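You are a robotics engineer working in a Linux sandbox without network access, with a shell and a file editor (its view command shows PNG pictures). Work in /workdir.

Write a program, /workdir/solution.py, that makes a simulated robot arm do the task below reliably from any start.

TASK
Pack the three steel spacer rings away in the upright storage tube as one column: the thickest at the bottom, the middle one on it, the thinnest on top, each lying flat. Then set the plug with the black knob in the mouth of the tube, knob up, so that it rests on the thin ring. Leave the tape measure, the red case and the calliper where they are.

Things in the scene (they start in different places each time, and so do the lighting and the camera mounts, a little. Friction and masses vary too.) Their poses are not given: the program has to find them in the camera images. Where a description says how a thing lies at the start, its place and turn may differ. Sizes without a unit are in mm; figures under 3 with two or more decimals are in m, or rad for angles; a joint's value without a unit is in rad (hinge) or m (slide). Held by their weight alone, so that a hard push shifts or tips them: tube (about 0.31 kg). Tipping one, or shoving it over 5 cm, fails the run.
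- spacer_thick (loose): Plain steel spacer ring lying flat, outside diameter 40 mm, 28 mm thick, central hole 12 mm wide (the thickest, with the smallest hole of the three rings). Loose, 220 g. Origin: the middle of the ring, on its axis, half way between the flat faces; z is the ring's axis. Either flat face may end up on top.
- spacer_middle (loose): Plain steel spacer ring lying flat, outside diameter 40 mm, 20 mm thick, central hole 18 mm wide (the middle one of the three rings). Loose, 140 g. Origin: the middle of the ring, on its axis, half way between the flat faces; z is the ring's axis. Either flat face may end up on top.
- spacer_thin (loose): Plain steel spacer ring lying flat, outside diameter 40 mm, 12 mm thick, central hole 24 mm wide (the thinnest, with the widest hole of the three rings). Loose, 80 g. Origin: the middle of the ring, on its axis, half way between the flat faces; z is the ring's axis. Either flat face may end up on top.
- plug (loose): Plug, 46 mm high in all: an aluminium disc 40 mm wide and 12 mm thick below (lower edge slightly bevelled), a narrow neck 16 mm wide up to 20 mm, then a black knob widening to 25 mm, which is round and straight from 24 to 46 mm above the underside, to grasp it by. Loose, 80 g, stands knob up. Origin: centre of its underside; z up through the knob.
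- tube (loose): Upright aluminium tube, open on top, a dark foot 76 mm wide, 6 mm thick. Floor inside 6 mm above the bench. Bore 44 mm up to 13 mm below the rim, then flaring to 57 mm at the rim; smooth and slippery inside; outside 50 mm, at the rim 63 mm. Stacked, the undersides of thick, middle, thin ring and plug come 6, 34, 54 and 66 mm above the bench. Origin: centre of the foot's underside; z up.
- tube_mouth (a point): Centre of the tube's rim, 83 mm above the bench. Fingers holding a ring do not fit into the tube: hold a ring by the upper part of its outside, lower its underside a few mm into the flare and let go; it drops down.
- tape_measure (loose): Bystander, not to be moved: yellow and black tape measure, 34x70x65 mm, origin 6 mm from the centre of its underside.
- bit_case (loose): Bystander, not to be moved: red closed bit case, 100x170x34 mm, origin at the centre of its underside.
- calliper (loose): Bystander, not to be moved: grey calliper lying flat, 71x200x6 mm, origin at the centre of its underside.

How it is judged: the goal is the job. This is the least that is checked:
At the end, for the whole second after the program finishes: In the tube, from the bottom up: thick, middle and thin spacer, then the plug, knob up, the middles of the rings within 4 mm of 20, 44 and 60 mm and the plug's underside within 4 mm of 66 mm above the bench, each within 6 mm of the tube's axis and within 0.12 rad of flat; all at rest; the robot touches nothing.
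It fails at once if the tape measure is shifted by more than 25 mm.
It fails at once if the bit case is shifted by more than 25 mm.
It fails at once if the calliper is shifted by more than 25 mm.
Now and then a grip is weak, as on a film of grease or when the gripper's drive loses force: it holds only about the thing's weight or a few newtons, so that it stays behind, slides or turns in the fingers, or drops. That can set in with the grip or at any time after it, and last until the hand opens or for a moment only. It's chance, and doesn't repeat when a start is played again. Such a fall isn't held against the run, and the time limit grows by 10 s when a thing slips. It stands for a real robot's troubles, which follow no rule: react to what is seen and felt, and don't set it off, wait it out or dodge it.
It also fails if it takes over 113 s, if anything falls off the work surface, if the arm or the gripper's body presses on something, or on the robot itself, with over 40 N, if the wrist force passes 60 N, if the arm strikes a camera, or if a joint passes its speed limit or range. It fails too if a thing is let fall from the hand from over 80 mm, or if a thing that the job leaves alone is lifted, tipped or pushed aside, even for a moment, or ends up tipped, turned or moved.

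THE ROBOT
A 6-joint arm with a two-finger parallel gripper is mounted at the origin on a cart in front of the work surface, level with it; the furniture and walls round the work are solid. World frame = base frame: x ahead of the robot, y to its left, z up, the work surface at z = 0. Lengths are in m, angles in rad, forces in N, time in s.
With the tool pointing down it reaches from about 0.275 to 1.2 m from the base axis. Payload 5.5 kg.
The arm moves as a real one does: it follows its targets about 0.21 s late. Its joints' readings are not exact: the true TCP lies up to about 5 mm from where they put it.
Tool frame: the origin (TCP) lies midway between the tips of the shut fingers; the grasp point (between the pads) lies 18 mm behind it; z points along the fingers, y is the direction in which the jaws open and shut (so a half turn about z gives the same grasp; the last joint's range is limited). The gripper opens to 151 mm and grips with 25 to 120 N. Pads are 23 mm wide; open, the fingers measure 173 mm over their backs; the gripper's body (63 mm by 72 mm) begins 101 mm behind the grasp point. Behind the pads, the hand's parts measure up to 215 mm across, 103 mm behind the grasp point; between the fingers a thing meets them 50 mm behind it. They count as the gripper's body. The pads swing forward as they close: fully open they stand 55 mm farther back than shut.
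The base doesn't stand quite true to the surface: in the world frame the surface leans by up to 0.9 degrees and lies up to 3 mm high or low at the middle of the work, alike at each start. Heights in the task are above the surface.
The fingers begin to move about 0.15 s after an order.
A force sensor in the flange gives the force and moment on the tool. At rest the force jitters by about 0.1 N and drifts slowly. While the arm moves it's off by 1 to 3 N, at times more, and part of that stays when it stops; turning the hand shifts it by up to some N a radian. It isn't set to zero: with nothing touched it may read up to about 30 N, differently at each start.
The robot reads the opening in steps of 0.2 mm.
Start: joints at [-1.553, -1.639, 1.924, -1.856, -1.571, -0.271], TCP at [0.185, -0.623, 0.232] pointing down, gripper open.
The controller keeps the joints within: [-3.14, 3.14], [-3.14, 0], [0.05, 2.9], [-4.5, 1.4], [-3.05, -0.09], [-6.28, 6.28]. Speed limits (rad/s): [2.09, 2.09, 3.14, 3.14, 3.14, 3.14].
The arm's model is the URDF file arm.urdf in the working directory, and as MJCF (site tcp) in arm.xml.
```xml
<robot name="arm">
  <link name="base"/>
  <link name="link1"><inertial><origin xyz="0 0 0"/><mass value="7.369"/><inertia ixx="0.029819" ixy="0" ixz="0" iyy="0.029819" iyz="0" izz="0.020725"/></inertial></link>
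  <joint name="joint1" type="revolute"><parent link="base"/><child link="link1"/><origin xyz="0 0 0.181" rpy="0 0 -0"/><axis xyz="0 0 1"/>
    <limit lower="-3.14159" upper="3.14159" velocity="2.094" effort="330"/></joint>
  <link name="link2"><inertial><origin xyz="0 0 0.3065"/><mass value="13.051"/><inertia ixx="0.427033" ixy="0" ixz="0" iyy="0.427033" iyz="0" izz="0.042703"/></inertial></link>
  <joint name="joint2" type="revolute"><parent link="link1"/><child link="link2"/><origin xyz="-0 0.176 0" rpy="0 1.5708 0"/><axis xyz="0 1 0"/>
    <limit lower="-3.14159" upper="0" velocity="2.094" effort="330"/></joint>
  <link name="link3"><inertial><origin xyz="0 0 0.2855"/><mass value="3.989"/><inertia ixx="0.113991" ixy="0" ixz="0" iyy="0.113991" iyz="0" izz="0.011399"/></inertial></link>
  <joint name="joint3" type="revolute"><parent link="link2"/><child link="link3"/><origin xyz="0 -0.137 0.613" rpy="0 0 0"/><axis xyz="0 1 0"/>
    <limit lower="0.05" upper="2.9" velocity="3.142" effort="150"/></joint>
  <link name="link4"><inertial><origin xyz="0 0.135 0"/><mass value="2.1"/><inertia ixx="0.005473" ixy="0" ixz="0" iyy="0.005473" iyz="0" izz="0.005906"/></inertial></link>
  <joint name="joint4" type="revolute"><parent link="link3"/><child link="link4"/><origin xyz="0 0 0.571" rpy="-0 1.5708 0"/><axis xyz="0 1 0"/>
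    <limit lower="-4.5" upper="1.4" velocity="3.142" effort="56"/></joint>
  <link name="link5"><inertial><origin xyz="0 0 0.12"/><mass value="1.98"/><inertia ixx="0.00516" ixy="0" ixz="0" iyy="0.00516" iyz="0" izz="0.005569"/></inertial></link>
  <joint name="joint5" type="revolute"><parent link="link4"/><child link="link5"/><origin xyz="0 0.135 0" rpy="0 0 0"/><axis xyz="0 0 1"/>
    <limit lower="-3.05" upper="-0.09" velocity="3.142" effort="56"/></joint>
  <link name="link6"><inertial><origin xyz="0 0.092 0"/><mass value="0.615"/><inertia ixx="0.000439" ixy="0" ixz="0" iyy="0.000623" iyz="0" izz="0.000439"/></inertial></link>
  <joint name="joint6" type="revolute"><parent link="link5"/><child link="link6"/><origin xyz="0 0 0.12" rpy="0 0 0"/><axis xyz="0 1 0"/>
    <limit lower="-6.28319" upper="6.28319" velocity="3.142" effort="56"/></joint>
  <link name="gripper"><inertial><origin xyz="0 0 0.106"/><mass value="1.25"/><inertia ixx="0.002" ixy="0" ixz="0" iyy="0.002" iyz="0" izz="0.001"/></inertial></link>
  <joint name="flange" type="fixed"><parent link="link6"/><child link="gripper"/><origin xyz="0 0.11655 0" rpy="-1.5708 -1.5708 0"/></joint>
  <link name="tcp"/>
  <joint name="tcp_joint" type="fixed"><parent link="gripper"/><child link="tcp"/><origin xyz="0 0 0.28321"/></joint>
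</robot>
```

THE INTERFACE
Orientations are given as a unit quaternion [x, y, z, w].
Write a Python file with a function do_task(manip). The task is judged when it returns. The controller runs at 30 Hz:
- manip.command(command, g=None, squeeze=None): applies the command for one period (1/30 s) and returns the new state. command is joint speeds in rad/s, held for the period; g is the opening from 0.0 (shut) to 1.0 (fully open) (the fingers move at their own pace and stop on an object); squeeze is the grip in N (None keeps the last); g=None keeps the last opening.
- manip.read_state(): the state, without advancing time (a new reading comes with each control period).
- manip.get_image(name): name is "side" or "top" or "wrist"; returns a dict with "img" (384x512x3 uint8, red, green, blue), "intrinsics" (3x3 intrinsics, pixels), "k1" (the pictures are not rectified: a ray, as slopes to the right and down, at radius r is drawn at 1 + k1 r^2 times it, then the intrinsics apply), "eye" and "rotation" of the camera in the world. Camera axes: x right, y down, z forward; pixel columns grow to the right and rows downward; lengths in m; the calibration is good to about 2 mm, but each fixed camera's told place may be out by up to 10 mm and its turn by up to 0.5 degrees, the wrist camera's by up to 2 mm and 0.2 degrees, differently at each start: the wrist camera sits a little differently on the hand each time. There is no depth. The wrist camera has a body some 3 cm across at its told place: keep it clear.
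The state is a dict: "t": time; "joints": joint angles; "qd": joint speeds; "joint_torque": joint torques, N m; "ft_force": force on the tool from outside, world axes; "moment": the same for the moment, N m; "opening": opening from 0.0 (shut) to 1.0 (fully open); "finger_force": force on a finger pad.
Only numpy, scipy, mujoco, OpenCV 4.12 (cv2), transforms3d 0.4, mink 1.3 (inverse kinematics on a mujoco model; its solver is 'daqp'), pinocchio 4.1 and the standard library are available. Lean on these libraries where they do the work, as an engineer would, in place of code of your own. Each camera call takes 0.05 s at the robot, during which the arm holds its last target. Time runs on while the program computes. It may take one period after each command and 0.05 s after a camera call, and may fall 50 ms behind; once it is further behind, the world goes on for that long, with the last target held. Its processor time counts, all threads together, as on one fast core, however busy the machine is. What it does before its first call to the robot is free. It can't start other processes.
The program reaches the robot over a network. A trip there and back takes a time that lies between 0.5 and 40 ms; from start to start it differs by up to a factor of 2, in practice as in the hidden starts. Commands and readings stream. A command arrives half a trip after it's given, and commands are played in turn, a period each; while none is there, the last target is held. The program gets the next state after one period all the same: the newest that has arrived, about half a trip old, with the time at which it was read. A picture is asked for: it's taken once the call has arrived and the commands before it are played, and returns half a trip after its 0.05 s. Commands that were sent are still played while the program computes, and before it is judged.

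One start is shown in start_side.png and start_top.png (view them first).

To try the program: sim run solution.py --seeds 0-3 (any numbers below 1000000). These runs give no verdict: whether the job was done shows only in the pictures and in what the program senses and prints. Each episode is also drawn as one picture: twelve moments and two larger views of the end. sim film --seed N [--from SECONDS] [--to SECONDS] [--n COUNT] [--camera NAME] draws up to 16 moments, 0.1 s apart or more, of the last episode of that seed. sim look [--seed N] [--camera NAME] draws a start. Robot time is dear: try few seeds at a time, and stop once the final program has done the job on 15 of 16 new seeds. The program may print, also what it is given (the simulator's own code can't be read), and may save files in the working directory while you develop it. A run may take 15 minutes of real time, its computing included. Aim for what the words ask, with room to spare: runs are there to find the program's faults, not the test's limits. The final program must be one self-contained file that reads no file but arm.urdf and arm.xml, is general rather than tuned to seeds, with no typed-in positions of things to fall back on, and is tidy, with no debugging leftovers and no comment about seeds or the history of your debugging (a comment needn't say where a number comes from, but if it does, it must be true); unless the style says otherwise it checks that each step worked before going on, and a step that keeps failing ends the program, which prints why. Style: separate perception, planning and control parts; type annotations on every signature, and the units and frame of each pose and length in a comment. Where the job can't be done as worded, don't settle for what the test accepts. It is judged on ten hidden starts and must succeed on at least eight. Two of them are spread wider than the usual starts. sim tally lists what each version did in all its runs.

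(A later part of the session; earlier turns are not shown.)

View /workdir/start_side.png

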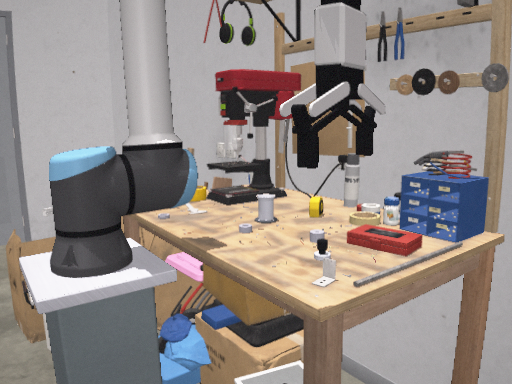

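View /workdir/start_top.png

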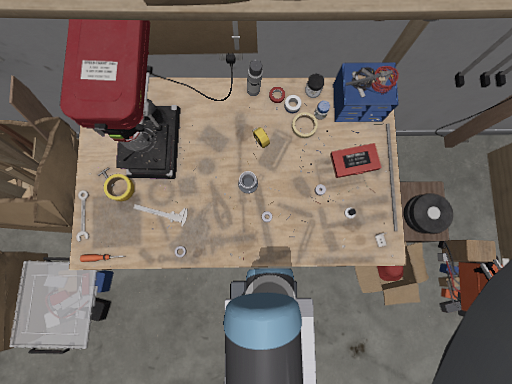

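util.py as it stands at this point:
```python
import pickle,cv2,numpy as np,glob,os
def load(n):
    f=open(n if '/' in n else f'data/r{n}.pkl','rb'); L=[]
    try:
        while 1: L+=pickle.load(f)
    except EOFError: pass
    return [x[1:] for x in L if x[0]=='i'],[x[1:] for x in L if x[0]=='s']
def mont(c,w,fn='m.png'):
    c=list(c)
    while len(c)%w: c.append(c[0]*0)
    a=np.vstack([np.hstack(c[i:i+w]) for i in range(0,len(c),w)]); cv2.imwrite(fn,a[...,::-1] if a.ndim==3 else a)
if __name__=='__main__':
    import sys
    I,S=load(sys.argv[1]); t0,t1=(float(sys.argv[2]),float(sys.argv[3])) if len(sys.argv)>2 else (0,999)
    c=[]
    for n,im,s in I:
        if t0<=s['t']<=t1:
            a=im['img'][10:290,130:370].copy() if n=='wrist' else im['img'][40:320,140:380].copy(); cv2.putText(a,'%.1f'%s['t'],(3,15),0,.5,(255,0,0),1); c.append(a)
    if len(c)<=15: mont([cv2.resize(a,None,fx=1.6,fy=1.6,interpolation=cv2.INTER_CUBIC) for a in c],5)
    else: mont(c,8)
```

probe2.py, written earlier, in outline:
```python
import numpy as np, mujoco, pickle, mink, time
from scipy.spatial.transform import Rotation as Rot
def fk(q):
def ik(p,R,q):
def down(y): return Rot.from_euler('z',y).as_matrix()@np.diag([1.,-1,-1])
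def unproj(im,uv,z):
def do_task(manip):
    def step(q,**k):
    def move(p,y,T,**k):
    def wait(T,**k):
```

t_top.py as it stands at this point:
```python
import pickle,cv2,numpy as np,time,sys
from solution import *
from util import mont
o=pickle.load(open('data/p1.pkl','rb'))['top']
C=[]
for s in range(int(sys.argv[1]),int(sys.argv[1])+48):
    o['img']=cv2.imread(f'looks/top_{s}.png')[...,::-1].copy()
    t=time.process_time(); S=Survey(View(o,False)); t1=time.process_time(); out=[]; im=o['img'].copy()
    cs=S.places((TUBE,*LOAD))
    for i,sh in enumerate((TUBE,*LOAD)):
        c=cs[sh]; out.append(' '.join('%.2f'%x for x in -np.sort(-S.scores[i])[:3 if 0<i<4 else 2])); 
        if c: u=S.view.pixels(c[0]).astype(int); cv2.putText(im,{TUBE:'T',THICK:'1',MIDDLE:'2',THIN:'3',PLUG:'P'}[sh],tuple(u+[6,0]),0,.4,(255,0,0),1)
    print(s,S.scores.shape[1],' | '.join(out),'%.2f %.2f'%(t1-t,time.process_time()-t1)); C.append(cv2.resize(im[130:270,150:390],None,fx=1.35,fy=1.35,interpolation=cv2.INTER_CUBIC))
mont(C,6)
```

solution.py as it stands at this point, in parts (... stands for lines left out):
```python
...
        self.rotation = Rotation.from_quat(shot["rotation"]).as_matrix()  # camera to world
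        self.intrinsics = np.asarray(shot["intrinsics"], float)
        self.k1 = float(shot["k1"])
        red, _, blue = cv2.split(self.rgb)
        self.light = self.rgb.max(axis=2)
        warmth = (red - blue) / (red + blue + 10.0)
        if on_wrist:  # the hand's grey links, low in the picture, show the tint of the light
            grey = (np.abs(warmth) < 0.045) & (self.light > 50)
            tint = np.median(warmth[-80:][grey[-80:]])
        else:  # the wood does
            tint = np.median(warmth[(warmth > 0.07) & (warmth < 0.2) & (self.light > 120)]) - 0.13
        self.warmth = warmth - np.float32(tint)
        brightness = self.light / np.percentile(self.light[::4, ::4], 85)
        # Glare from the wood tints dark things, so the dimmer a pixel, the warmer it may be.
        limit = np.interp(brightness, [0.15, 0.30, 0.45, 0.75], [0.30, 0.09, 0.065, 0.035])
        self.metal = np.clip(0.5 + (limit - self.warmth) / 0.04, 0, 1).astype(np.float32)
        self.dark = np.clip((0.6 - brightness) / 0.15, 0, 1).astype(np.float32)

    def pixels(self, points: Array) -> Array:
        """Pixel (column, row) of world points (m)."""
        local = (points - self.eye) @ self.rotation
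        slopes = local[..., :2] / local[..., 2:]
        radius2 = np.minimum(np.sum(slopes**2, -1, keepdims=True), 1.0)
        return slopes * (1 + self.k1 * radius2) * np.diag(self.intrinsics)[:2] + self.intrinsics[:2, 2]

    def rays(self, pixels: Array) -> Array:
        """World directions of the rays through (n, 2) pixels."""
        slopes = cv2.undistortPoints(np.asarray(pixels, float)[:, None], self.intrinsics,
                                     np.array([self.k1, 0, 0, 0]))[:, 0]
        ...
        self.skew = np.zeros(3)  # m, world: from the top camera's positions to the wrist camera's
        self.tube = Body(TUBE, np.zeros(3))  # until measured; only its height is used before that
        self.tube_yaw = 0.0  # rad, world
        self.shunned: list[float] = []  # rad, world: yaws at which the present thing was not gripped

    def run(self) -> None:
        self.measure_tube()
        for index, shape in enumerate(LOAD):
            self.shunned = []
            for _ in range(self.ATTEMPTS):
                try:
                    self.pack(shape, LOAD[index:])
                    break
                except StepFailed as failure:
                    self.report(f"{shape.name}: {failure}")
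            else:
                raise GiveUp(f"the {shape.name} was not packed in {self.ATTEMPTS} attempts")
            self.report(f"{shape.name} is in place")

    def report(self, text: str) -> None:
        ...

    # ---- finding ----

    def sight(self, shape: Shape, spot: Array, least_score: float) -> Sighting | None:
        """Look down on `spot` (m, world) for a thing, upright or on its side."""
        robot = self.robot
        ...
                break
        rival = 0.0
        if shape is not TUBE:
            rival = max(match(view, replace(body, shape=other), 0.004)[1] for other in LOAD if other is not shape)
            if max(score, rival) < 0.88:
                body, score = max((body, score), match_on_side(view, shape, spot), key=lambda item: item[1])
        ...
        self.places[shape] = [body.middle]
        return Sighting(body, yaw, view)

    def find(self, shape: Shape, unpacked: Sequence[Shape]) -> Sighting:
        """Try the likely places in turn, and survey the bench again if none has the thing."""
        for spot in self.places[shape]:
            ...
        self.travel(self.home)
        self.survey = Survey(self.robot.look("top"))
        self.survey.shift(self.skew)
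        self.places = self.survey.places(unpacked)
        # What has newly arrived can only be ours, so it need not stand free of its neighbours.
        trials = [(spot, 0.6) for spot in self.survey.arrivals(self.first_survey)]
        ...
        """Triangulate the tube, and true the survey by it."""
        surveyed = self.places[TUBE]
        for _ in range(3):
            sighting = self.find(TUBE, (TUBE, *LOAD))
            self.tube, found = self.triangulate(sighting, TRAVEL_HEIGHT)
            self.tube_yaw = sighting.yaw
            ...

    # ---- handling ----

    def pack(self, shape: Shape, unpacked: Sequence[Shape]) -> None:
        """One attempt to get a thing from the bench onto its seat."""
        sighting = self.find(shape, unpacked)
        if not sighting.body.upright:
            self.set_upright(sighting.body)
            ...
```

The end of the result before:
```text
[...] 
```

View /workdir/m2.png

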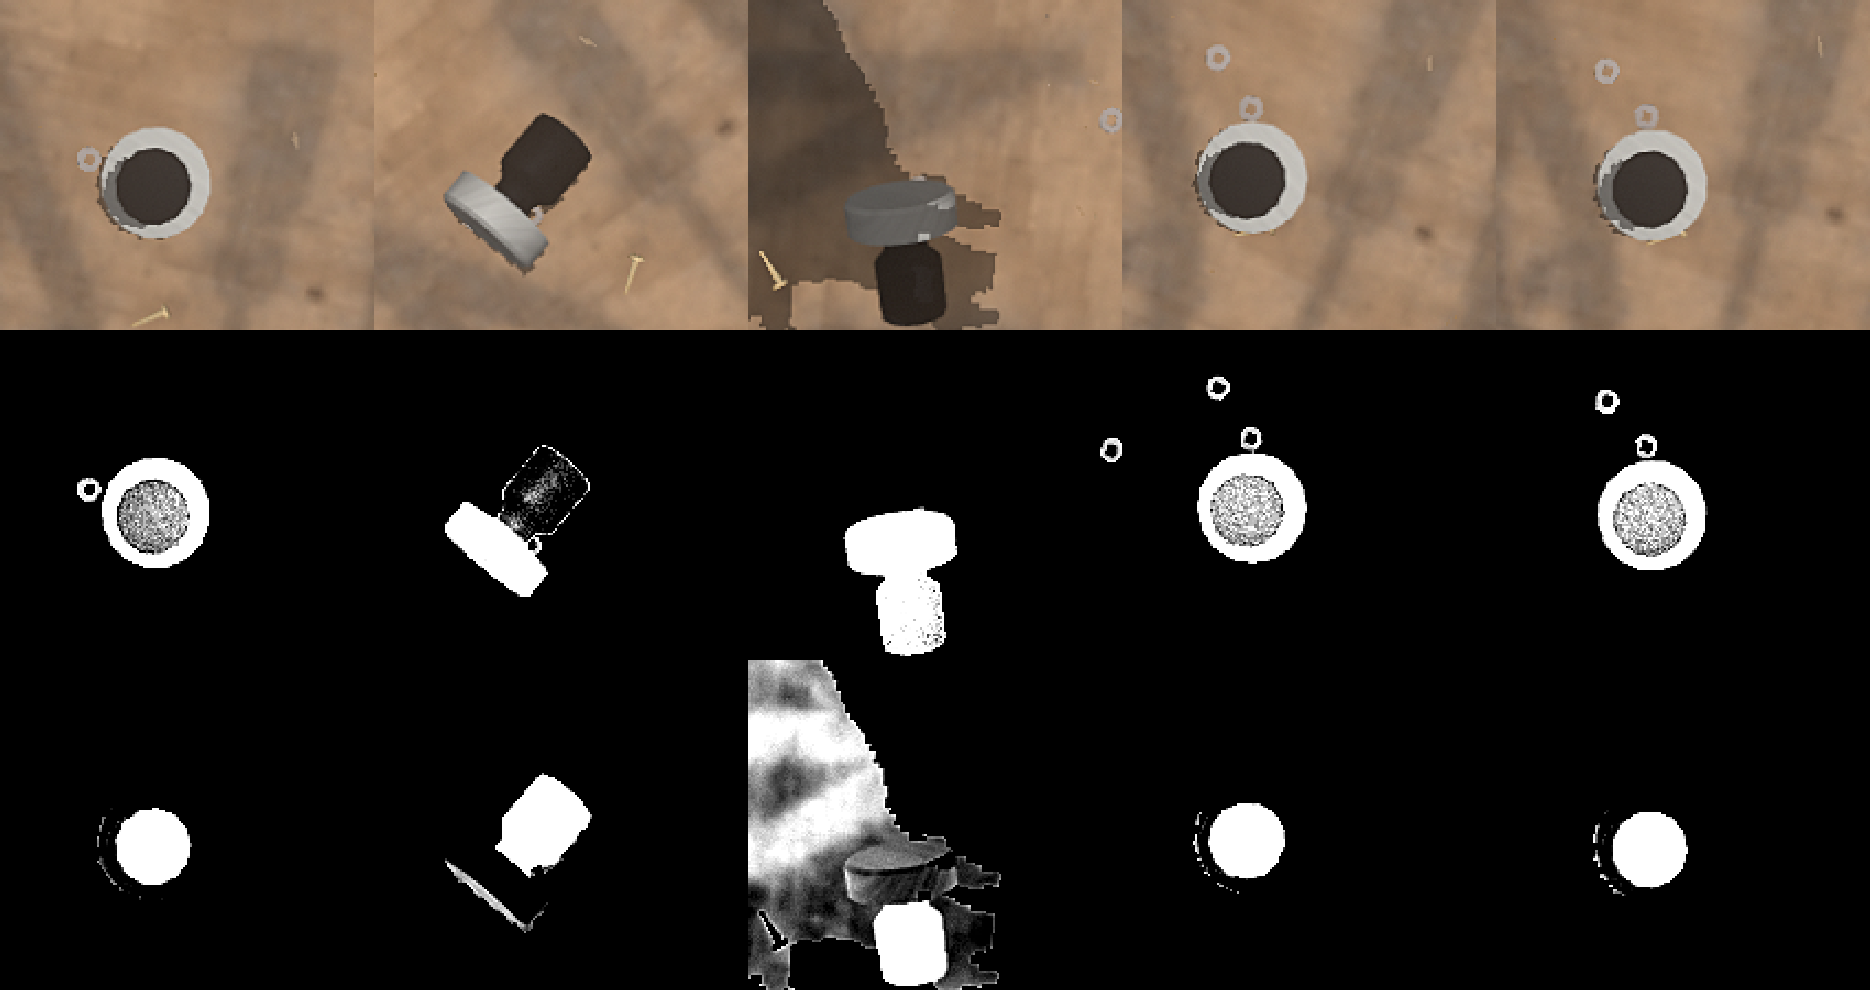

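```bash
cd /workdir; python - <<'E'
from solution import *
from util import *
C=[]
for f in sorted(glob.glob('data/r*.pkl'),key=os.path.getmtime):
    I,S=load(f); W=[x for x in I if x[0]=='wrist']; out=[]
    for n,im,s in (W[0],W[-1],W[-2]):
        L=(im['img']/255.).astype('f4')**2.2; b=cv2.GaussianBlur(L,(0,0),25); r=cv2.blur(L,(3,3))[...,0]/b[...,0]
        out.append([round(float(np.percentile(r[a:b_,c:d],3)),3) for a,b_,c,d in((200,225,160,200),(200,225,290,330),(60,115,220,270),(340,380,200,280))])
    print(f,out); C.append(cv2.applyColorMap(np.clip(r/.25*255,0,255).astype('u1'),cv2.COLORMAP_JET)[...,::-1])
mont(C,4)
E
```

View /workdir/m.png

```text
data/r33864264.pkl [[0.002, 0.006, 0.078, 0.012], [0.002, 0.005, 0.03, 0.013], [0.002, 0.005, 0.876, 0.013]]
data/r31782685.pkl [[0.057, 0.058, 0.171, 0.046], [0.057, 0.058, 0.137, 0.045], [0.053, 0.056, 0.849, 0.053]]
data/r33255494.pkl [[0.002, 0.001, 0.108, 0.007], [0.002, 0.001, 0.026, 0.007], [0.002, 0.001, 0.876, 0.008]]
data/r31644773.pkl [[0.002, 0.002, 0.052, 0.017], [0.001, 0.003, 0.019, 0.017], [0.001, 0.002, 0.785, 0.017]]
data/r34238733.pkl [[0.053, 0.033, 0.167, 0.063], [0.052, 0.033, 0.064, 0.063], [0.051, 0.034, 0.785, 0.068]]
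data/r31323541.pkl [[0.003, 0.006, 0.23, 0.036], [0.003, 0.005, 0.064, 0.035], [0.004, 0.006, 0.772, 0.037]]
data/r31856900.pkl [[0.003, 0.012, 0.075, 0.028], [0.003, 0.014, 0.019, 0.027], [0.002, 0.007, 0.752, 0.024]]
data/r33812809.pkl [[0.008, 0.003, 0.099, 0.045], [0.008, 0.003, 0.018, 0.042], [0.005, 0.003, 0.319, 0.018]]
data/r33343590.pkl [[0.008, 0.078, 0.363, 0.007], [0.008, 0.074, 0.124, 0.007], [0.007, 0.075, 0.982, 0.007]]
```

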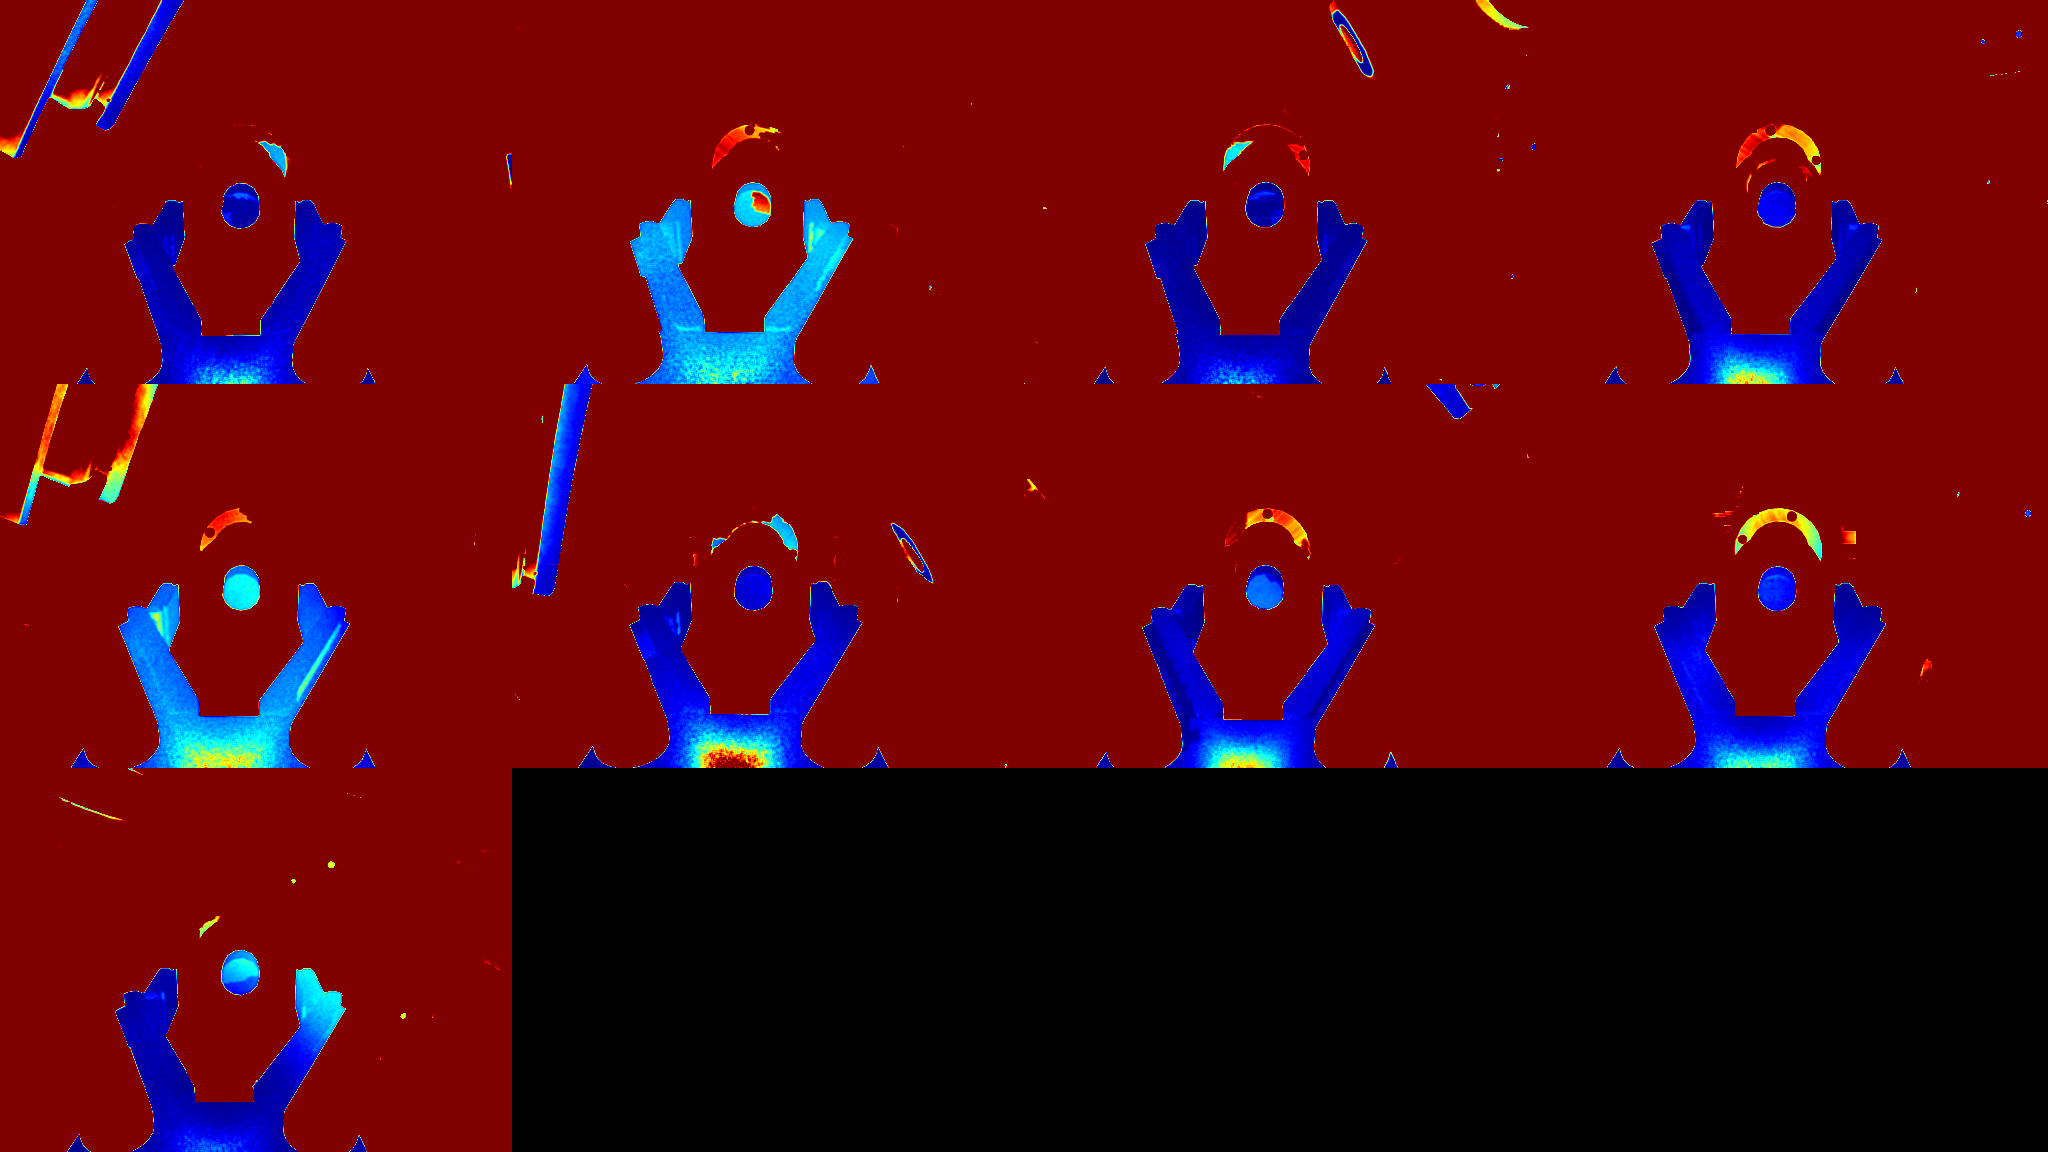

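```bash
cd /workdir; cp solution.py old.py; python - <<'E'
s=open('solution.py').read()
a=s.index("        red, _, blue = cv2.split"); b=s.index("    def pixels")
s=s[:a]+'''        self.light = self.rgb.max(axis=2)
        # A smudged lens spreads some light from the surroundings over everything, which tints dark
        # things like wood. A typical share of it is taken out.
        linear = cv2.pow(self.rgb / 255, 2.2)
        surround = cv2.resize(cv2.GaussianBlur(cv2.resize(linear, None, fx=0.25, fy=0.25), (0, 0), 6),
                              self.light.shape[::-1])
        red, _, blue = cv2.split(255 * cv2.pow(np.maximum(linear - 0.04 * surround, 0), 1 / 2.2))
        warmth = (red - blue) / (red + blue + 10.0)
        if on_wrist:  # the hand's grey links, low in the picture, show the tint of the light
            grey = (np.abs(warmth) < 0.06) & (self.light > 45)
            tint = np.median(warmth[-80:][grey[-80:]])
        else:  # the wood does
            tint = np.median(warmth[(warmth > 0.07) & (warmth < 0.2) & (self.light > 120)]) - 0.13
        self.warmth = warmth - np.float32(tint)
        brightness = self.light / np.percentile(self.light[::4, ::4], 85)
        # The dimmer a pixel, the warmer it may be; no shadow is as dim as the last steps.
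        limit = np.maximum(np.interp(linear[..., 0] / (surround[..., 0] + 1e-4),
                                     [0.13, 0.18, 0.3, 0.7], [0.3, 0.08, 0.055, 0.035]),
                           np.interp(brightness, [0.15, 0.3], [0.3, 0.0]))
        self.metal = np.clip(0.5 + (limit - self.warmth) / 0.04, 0, 1).astype(np.float32)
        self.dark = np.clip((0.6 - brightness) / 0.15, 0, 1).astype(np.float32)

'''+s[b:]
s=s.replace("def sight(self, shape: Shape, spot: Array, least_score: float)","def sight(self, shape: Shape, spot: Array, least_score: float)")
s=s.replace("rival = max(match(view, replace(body, shape=other), 0.004)[1] for other in LOAD if other is not shape)","rival = max((match(view, replace(body, shape=other), 0.004)[1]\n                         for other in self.unpacked if other is not shape), default=0.0)")
s=s.replace("def find(self, shape: Shape, unpacked: Sequence[Shape])","def find(self, shape: Shape)").replace("self.survey.places(unpacked)","self.survey.places((TUBE, *self.unpacked))")
s=s.replace("self.find(TUBE, (TUBE, *LOAD))","self.find(TUBE)").replace("def pack(self, shape: Shape, unpacked: Sequence[Shape])","def pack(self, shape: Shape)").replace("self.find(shape, unpacked)","self.find(shape)")
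s=s.replace("for index, shape in enumerate(LOAD):","for shape in LOAD:").replace("self.pack(shape, LOAD[index:])","self.pack(shape)")
s=s.replace('''            self.report(f"{shape.name} is in place")''','''            self.unpacked.remove(shape)
            self.report(f"{shape.name} is in place")''')
s=s.replace("        self.shunned: list[float] = []","        self.unpacked = list(LOAD)\n        self.shunned: list[float] = []")
open('solution.py','w').write(s)
t=open('inj.py').read().replace("shape,un","shape"); open('inj.py','w').write(t)
E
cat > t9.py <<'E'
import solution,old,time
from util import *
from probe2 import fk
from scipy.spatial.transform import Rotation
np.set_printoptions(precision=2,suppress=True,linewidth=200)
def haze(im,a):
    L=(im['img']/255.).astype('f4')**2.2; return dict(im,img=(255*((1-a)*L+a*cv2.GaussianBlur(L,(0,0),25))**(1/2.2)).round().astype('u1'))
J=[]
for f in sorted(glob.glob('data/r*.pkl'),key=os.path.getmtime):
    I,S=load(f)
    for n,im,s in I:
        if n!='wrist' or s['opening']*.151<.05: continue
        p,R=fk(s['joints'])
        if p[2]<.11: continue
        c=(p+.07*R[:,0])*[1,1,0]; v=solution.View(im,True)
        m=[solution.match(v,solution.Body(sh,c),.02) for sh in (solution.TUBE,*solution.LOAD)]; k=np.argmax([x[1] for x in m])
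        if m[k][1]>.84: J.append((im,k,m[k][0].base))
print(len(J))
for a in (0,.06,.12,.2):
  H=[haze(im,a) for im,k,c in J]
  for M in (old,solution):
    SH=(M.TUBE,*M.LOAD); out={k:[] for k in range(5)}
    for (im,k,c),h in zip(J,H):
        v=M.View(h,True); sc=[M.match(v,M.Body(sh,c),.004)[1] for sh in SH]; b,fd=M.refine([v],M.Body(SH[k],c),False); b0,_=M.refine([M.View(im,True)],M.Body(SH[k],c),False)
        out[k].append((sc[k],sc[k]-max(np.delete(sc,k)),fd,-np.linalg.norm(b.base-b0.base)*1e3))
    print(a,M.__name__[:3],*[np.min(o,0) for o in out.values()])
t=time.process_time(); solution.View(im,True); print(time.process_time()-t)
E
python t9.py; python t_top.py 0 | awk '{print $1,$2,$3,$4,$(NF-3),$(NF-2)}' | tr '\n' ';'
for s in $(seq 48 143); do f=$(sim look --seed $s --camera top | sed 's/picture: //'); mv $f looks/top_$s.png; done; echo; python t_top.py 96 | awk '{print $1,$2,$3,$4,$(NF-3),$(NF-2)}' | tr '\n' ';'; cp m.png m2.png; echo;  python t_top.py 48 | awk '{print $1,$2,$3,$4,$(NF-3),$(NF-2)}' | tr '\n' ';'
```

View /workdir/m.png

View /workdir/m2.png

```text
86
0 old [ 0.94  0.93  0.87 -0.  ] [ 0.91  0.08  0.9  -0.  ] [ 0.91  0.09  0.9  -0.  ] [ 0.93  0.12  0.83 -0.  ] [ 0.87  0.08  0.74 -0.  ]
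0 sol [ 0.93  0.93  0.87 -0.  ] [ 0.91  0.08  0.9  -0.  ] [ 0.91  0.1   0.91 -0.  ] [ 0.93  0.12  0.82 -0.  ] [ 0.95  0.12  0.75 -0.  ]
0.06 old [ 0.94  0.94  0.87 -0.02] [ 0.91  0.08  0.88 -0.02] [ 0.91  0.09  0.89 -0.02] [ 0.93  0.13  0.83 -0.02] [ 0.64 -0.21  0.78 -0.03]
0.06 sol [ 0.94  0.94  0.87 -0.05] [ 0.91  0.08  0.88 -0.02] [ 0.91  0.09  0.89 -0.02] [ 0.93  0.12  0.83 -0.03] [ 0.84 -0.01  0.75 -0.04]
0.12 old [ 0.94  0.94  0.87 -0.04] [ 0.91  0.07  0.89 -0.03] [ 0.91  0.08  0.88 -0.03] [ 0.93  0.13  0.83 -0.03] [ 0.54 -0.31  0.8  -0.04]
0.12 sol [ 0.94  0.94  0.87 -0.05] [ 0.91  0.08  0.87 -0.03] [ 0.91  0.09  0.88 -0.04] [ 0.93  0.13  0.82 -0.03] [ 0.59 -0.26  0.78 -0.05]
0.2 old [ 0.94  0.91  0.87 -0.06] [ 0.91  0.07  0.89 -0.05] [ 0.92  0.07  0.88 -0.06] [ 0.92  0.14  0.82 -0.05] [ 0.42 -0.4   0.83 -0.08]
0.2 sol [ 0.94  0.91  0.87 -0.06] [ 0.91  0.07  0.88 -0.05] [ 0.91  0.08  0.88 -0.08] [ 0.92  0.14  0.82 -0.05] [ 0.43 -0.4   0.82 -0.08]
0.024785958999999025
0 16 0.98 0.68 0.96 0.67;1 16 0.98 0.69 0.97 0.67;2 16 0.97 0.56 0.95 0.71;3 20 0.97 0.67 0.96 0.70;4 15 0.98 0.61 0.98 0.67;5 16 0.96 0.59 0.95 0.65;6 14 0.97 0.65 0.97 0.66;7 16 0.98 0.63 0.97 0.70;8 18 0.98 0.60 0.96 0.71;9 24 0.97 0.58 0.96 0.73;10 13 0.96 0.70 0.94 0.69;11 14 0.98 0.57 0.96 0.68;12 13 0.96 0.65 0.97 0.70;13 18 0.97 0.53 0.94 0.65;14 18 0.98 0.59 0.98 0.69;15 15 0.97 0.67 0.90 0.66;16 19 0.95 0.60 0.97 0.70;17 15 0.98 0.67 0.97 0.70;18 23 0.95 0.68 0.97 0.70;19 15 0.96 0.56 0.97 0.67;20 12 0.96 0.54 0.96 0.70;21 13 0.94 0.62 0.95 0.73;22 16 0.96 0.67 0.96 0.72;23 18 0.95 0.64 0.98 0.71;24 23 0.96 0.55 0.98 0.72;25 13 0.96 0.63 0.90 0.68;26 13 0.96 0.51 0.96 0.67;27 15 0.94 0.55 0.95 0.71;28 14 0.98 0.56 0.96 0.69;29 16 0.97 0.54 0.97 0.67;30 19 0.97 0.65 0.97 0.72;31 18 0.98 0.65 0.96 0.69;32 20 0.97 0.69 0.96 0.69;33 18 0.97 0.64 0.94 0.73;34 16 0.95 0.56 0.93 0.67;35 13 0.98 0.64 0.97 0.69;36 16 0.95 0.63 0.96 0.70;37 18 0.96 0.67 0.94 0.74;38 19 0.96 0.59 0.95 0.71;39 18 0.95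 0.66 0.95 0.67;40 18 0.97 0.69 0.94 0.66;41 12 0.79 0.47 0.97 0.71;42 15 0.96 0.66 0.95 0.72;43 15 0.97 0.67 0.98 0.73;44 20 0.97 0.66 0.98 0.74;45 13 0.98 0.66 0.97 0.73;46 17 0.97 0.47 0.96 0.71;47 22 0.97 0.69 0.97 0.66;
96 13 0.96 0.46 0.95 0.72;97 13 0.98 0.59 0.94 0.71;98 16 0.95 0.58 0.94 0.62;99 16 0.97 0.65 0.98 0.71;100 13 0.97 0.49 0.91 0.68;101 14 0.97 0.71 0.96 0.72;102 19 0.97 0.64 0.95 0.69;103 15 0.97 0.60 0.95 0.74;104 21 0.97 0.72 0.98 0.70;105 19 0.96 0.66 0.94 0.71;106 16 0.97 0.57 0.98 0.70;107 22 0.94 0.57 0.97 0.67;108 17 0.96 0.56 0.97 0.67;109 19 0.97 0.58 0.95 0.70;110 15 0.97 0.63 0.96 0.73;111 22 0.98 0.64 0.96 0.66;112 20 0.97 0.71 0.96 0.71;113 12 0.94 0.56 0.94 0.68;114 17 0.98 0.58 0.98 0.70;115 21 0.96 0.58 0.96 0.72;116 12 0.97 0.63 0.97 0.68;117 18 0.95 0.70 0.98 0.69;118 17 0.96 0.67 0.96 0.72;119 15 0.97 0.66 0.92 0.71;120 13 0.96 0.64 0.96 0.68;121 14 0.96 0.47 0.97 0.66;122 15 0.97 0.68 0.97 0.72;123 12 0.97 0.57 0.97 0.70;124 25 0.96 0.58 0.94 0.69;125 16 0.95 0.60 0.95 0.69;126 16 0.97 0.55 0.96 0.67;127 15 0.97 0.55 0.96 0.66;128 14 0.98 0.58 0.96 0.69;129 18 0.97 0.58 0.97 0.66;130 12 0.96 0.50 0.96 0.76;131 24 0.96 0.63 0.96 0.69;132 12 0.96 0.62 0.95 0.73;133 16 0.97 0.55 0.96 0.69;134 20 0.93 0.58 0.97 0.70;135 16 0.96 0.66 0.92 0.68;136 16 0.93 0.61 0.97 0.71;137 23 0.98 0.63 0.97 0.71;138 13 0.95 0.53 0.87 0.64;139 16 0.96 0.56 0.96 0.68;140 16 0.98 0.67 0.96 0.70;141 13 0.96 0.64 0.97 0.78;142 14 0.98 0.61 0.95 0.64;143 14 0.93 0.59 0.94 0.67;
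48 16 0.96 0.69 0.95 0.67;49 24 0.96 0.56 0.97 0.68;50 15 0.96 0.60 0.98 0.72;51 15 0.98 0.57 0.97 0.73;52 13 0.98 0.58 0.98 0.72;53 22 0.96 0.67 0.97 0.70;54 14 0.96 0.51 0.93 0.66;55 19 0.94 0.66 0.96 0.65;56 14 0.96 0.64 0.98 0.70;57 19 0.97 0.56 0.96 0.65;58 14 0.97 0.50 0.95 0.70;59 18 0.97 0.70 0.97 0.68;60 25 0.98 0.58 0.98 0.70;61 18 0.98 0.50 0.98 0.67;62 18 0.98 0.68 0.98 0.69;63 13 0.96 0.69 0.98 0.73;64 25 0.94 0.56 0.96 0.72;65 14 0.97 0.64 0.97 0.68;66 16 0.96 0.58 0.95 0.68;67 19 0.94 0.66 0.95 0.76;68 14 0.96 0.65 0.94 0.70;69 21 0.96 0.58 0.97 0.67;70 14 0.97 0.59 0.95 0.64;71 17 0.68 0.59 0.60 0.53;72 13 0.97 0.52 0.92 0.71;73 15 0.96 0.65 0.96 0.71;74 23 0.98 0.61 0.96 0.64;75 14 0.96 0.67 0.96 0.70;76 18 0.97 0.60 0.97 0.69;77 15 0.95 0.66 0.97 0.68;78 25 0.96 0.69 0.81 0.68;79 13 0.97 0.56 0.94 0.60;80 16 0.98 0.51 0.98 0.69;81 14 0.95 0.58 0.97 0.68;82 13 0.95 0.52 0.97 0.71;83 16 0.97 0.66 0.96 0.65;84 16 0.98 0.69 0.96 0.68;85 22 0.96 0.68 0.96 0.68;86 15 0.98 0.64 0.97 0.66;87 15 0.97 0.58 0.95 0.67;88 21 0.95 0.66 0.97 0.69;89 18 0.98 0.65 0.96 0.68;90 14 0.97 0.53 0.95 0.67;91 16 0.97 0.56 0.96 0.70;92 14 0.95 0.57 0.96 0.70;93 16 0.94 0.50 0.93 0.72;94 18 0.97 0.70 0.97 0.72;95 20 0.97 0.61 0.95 0.69;
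```

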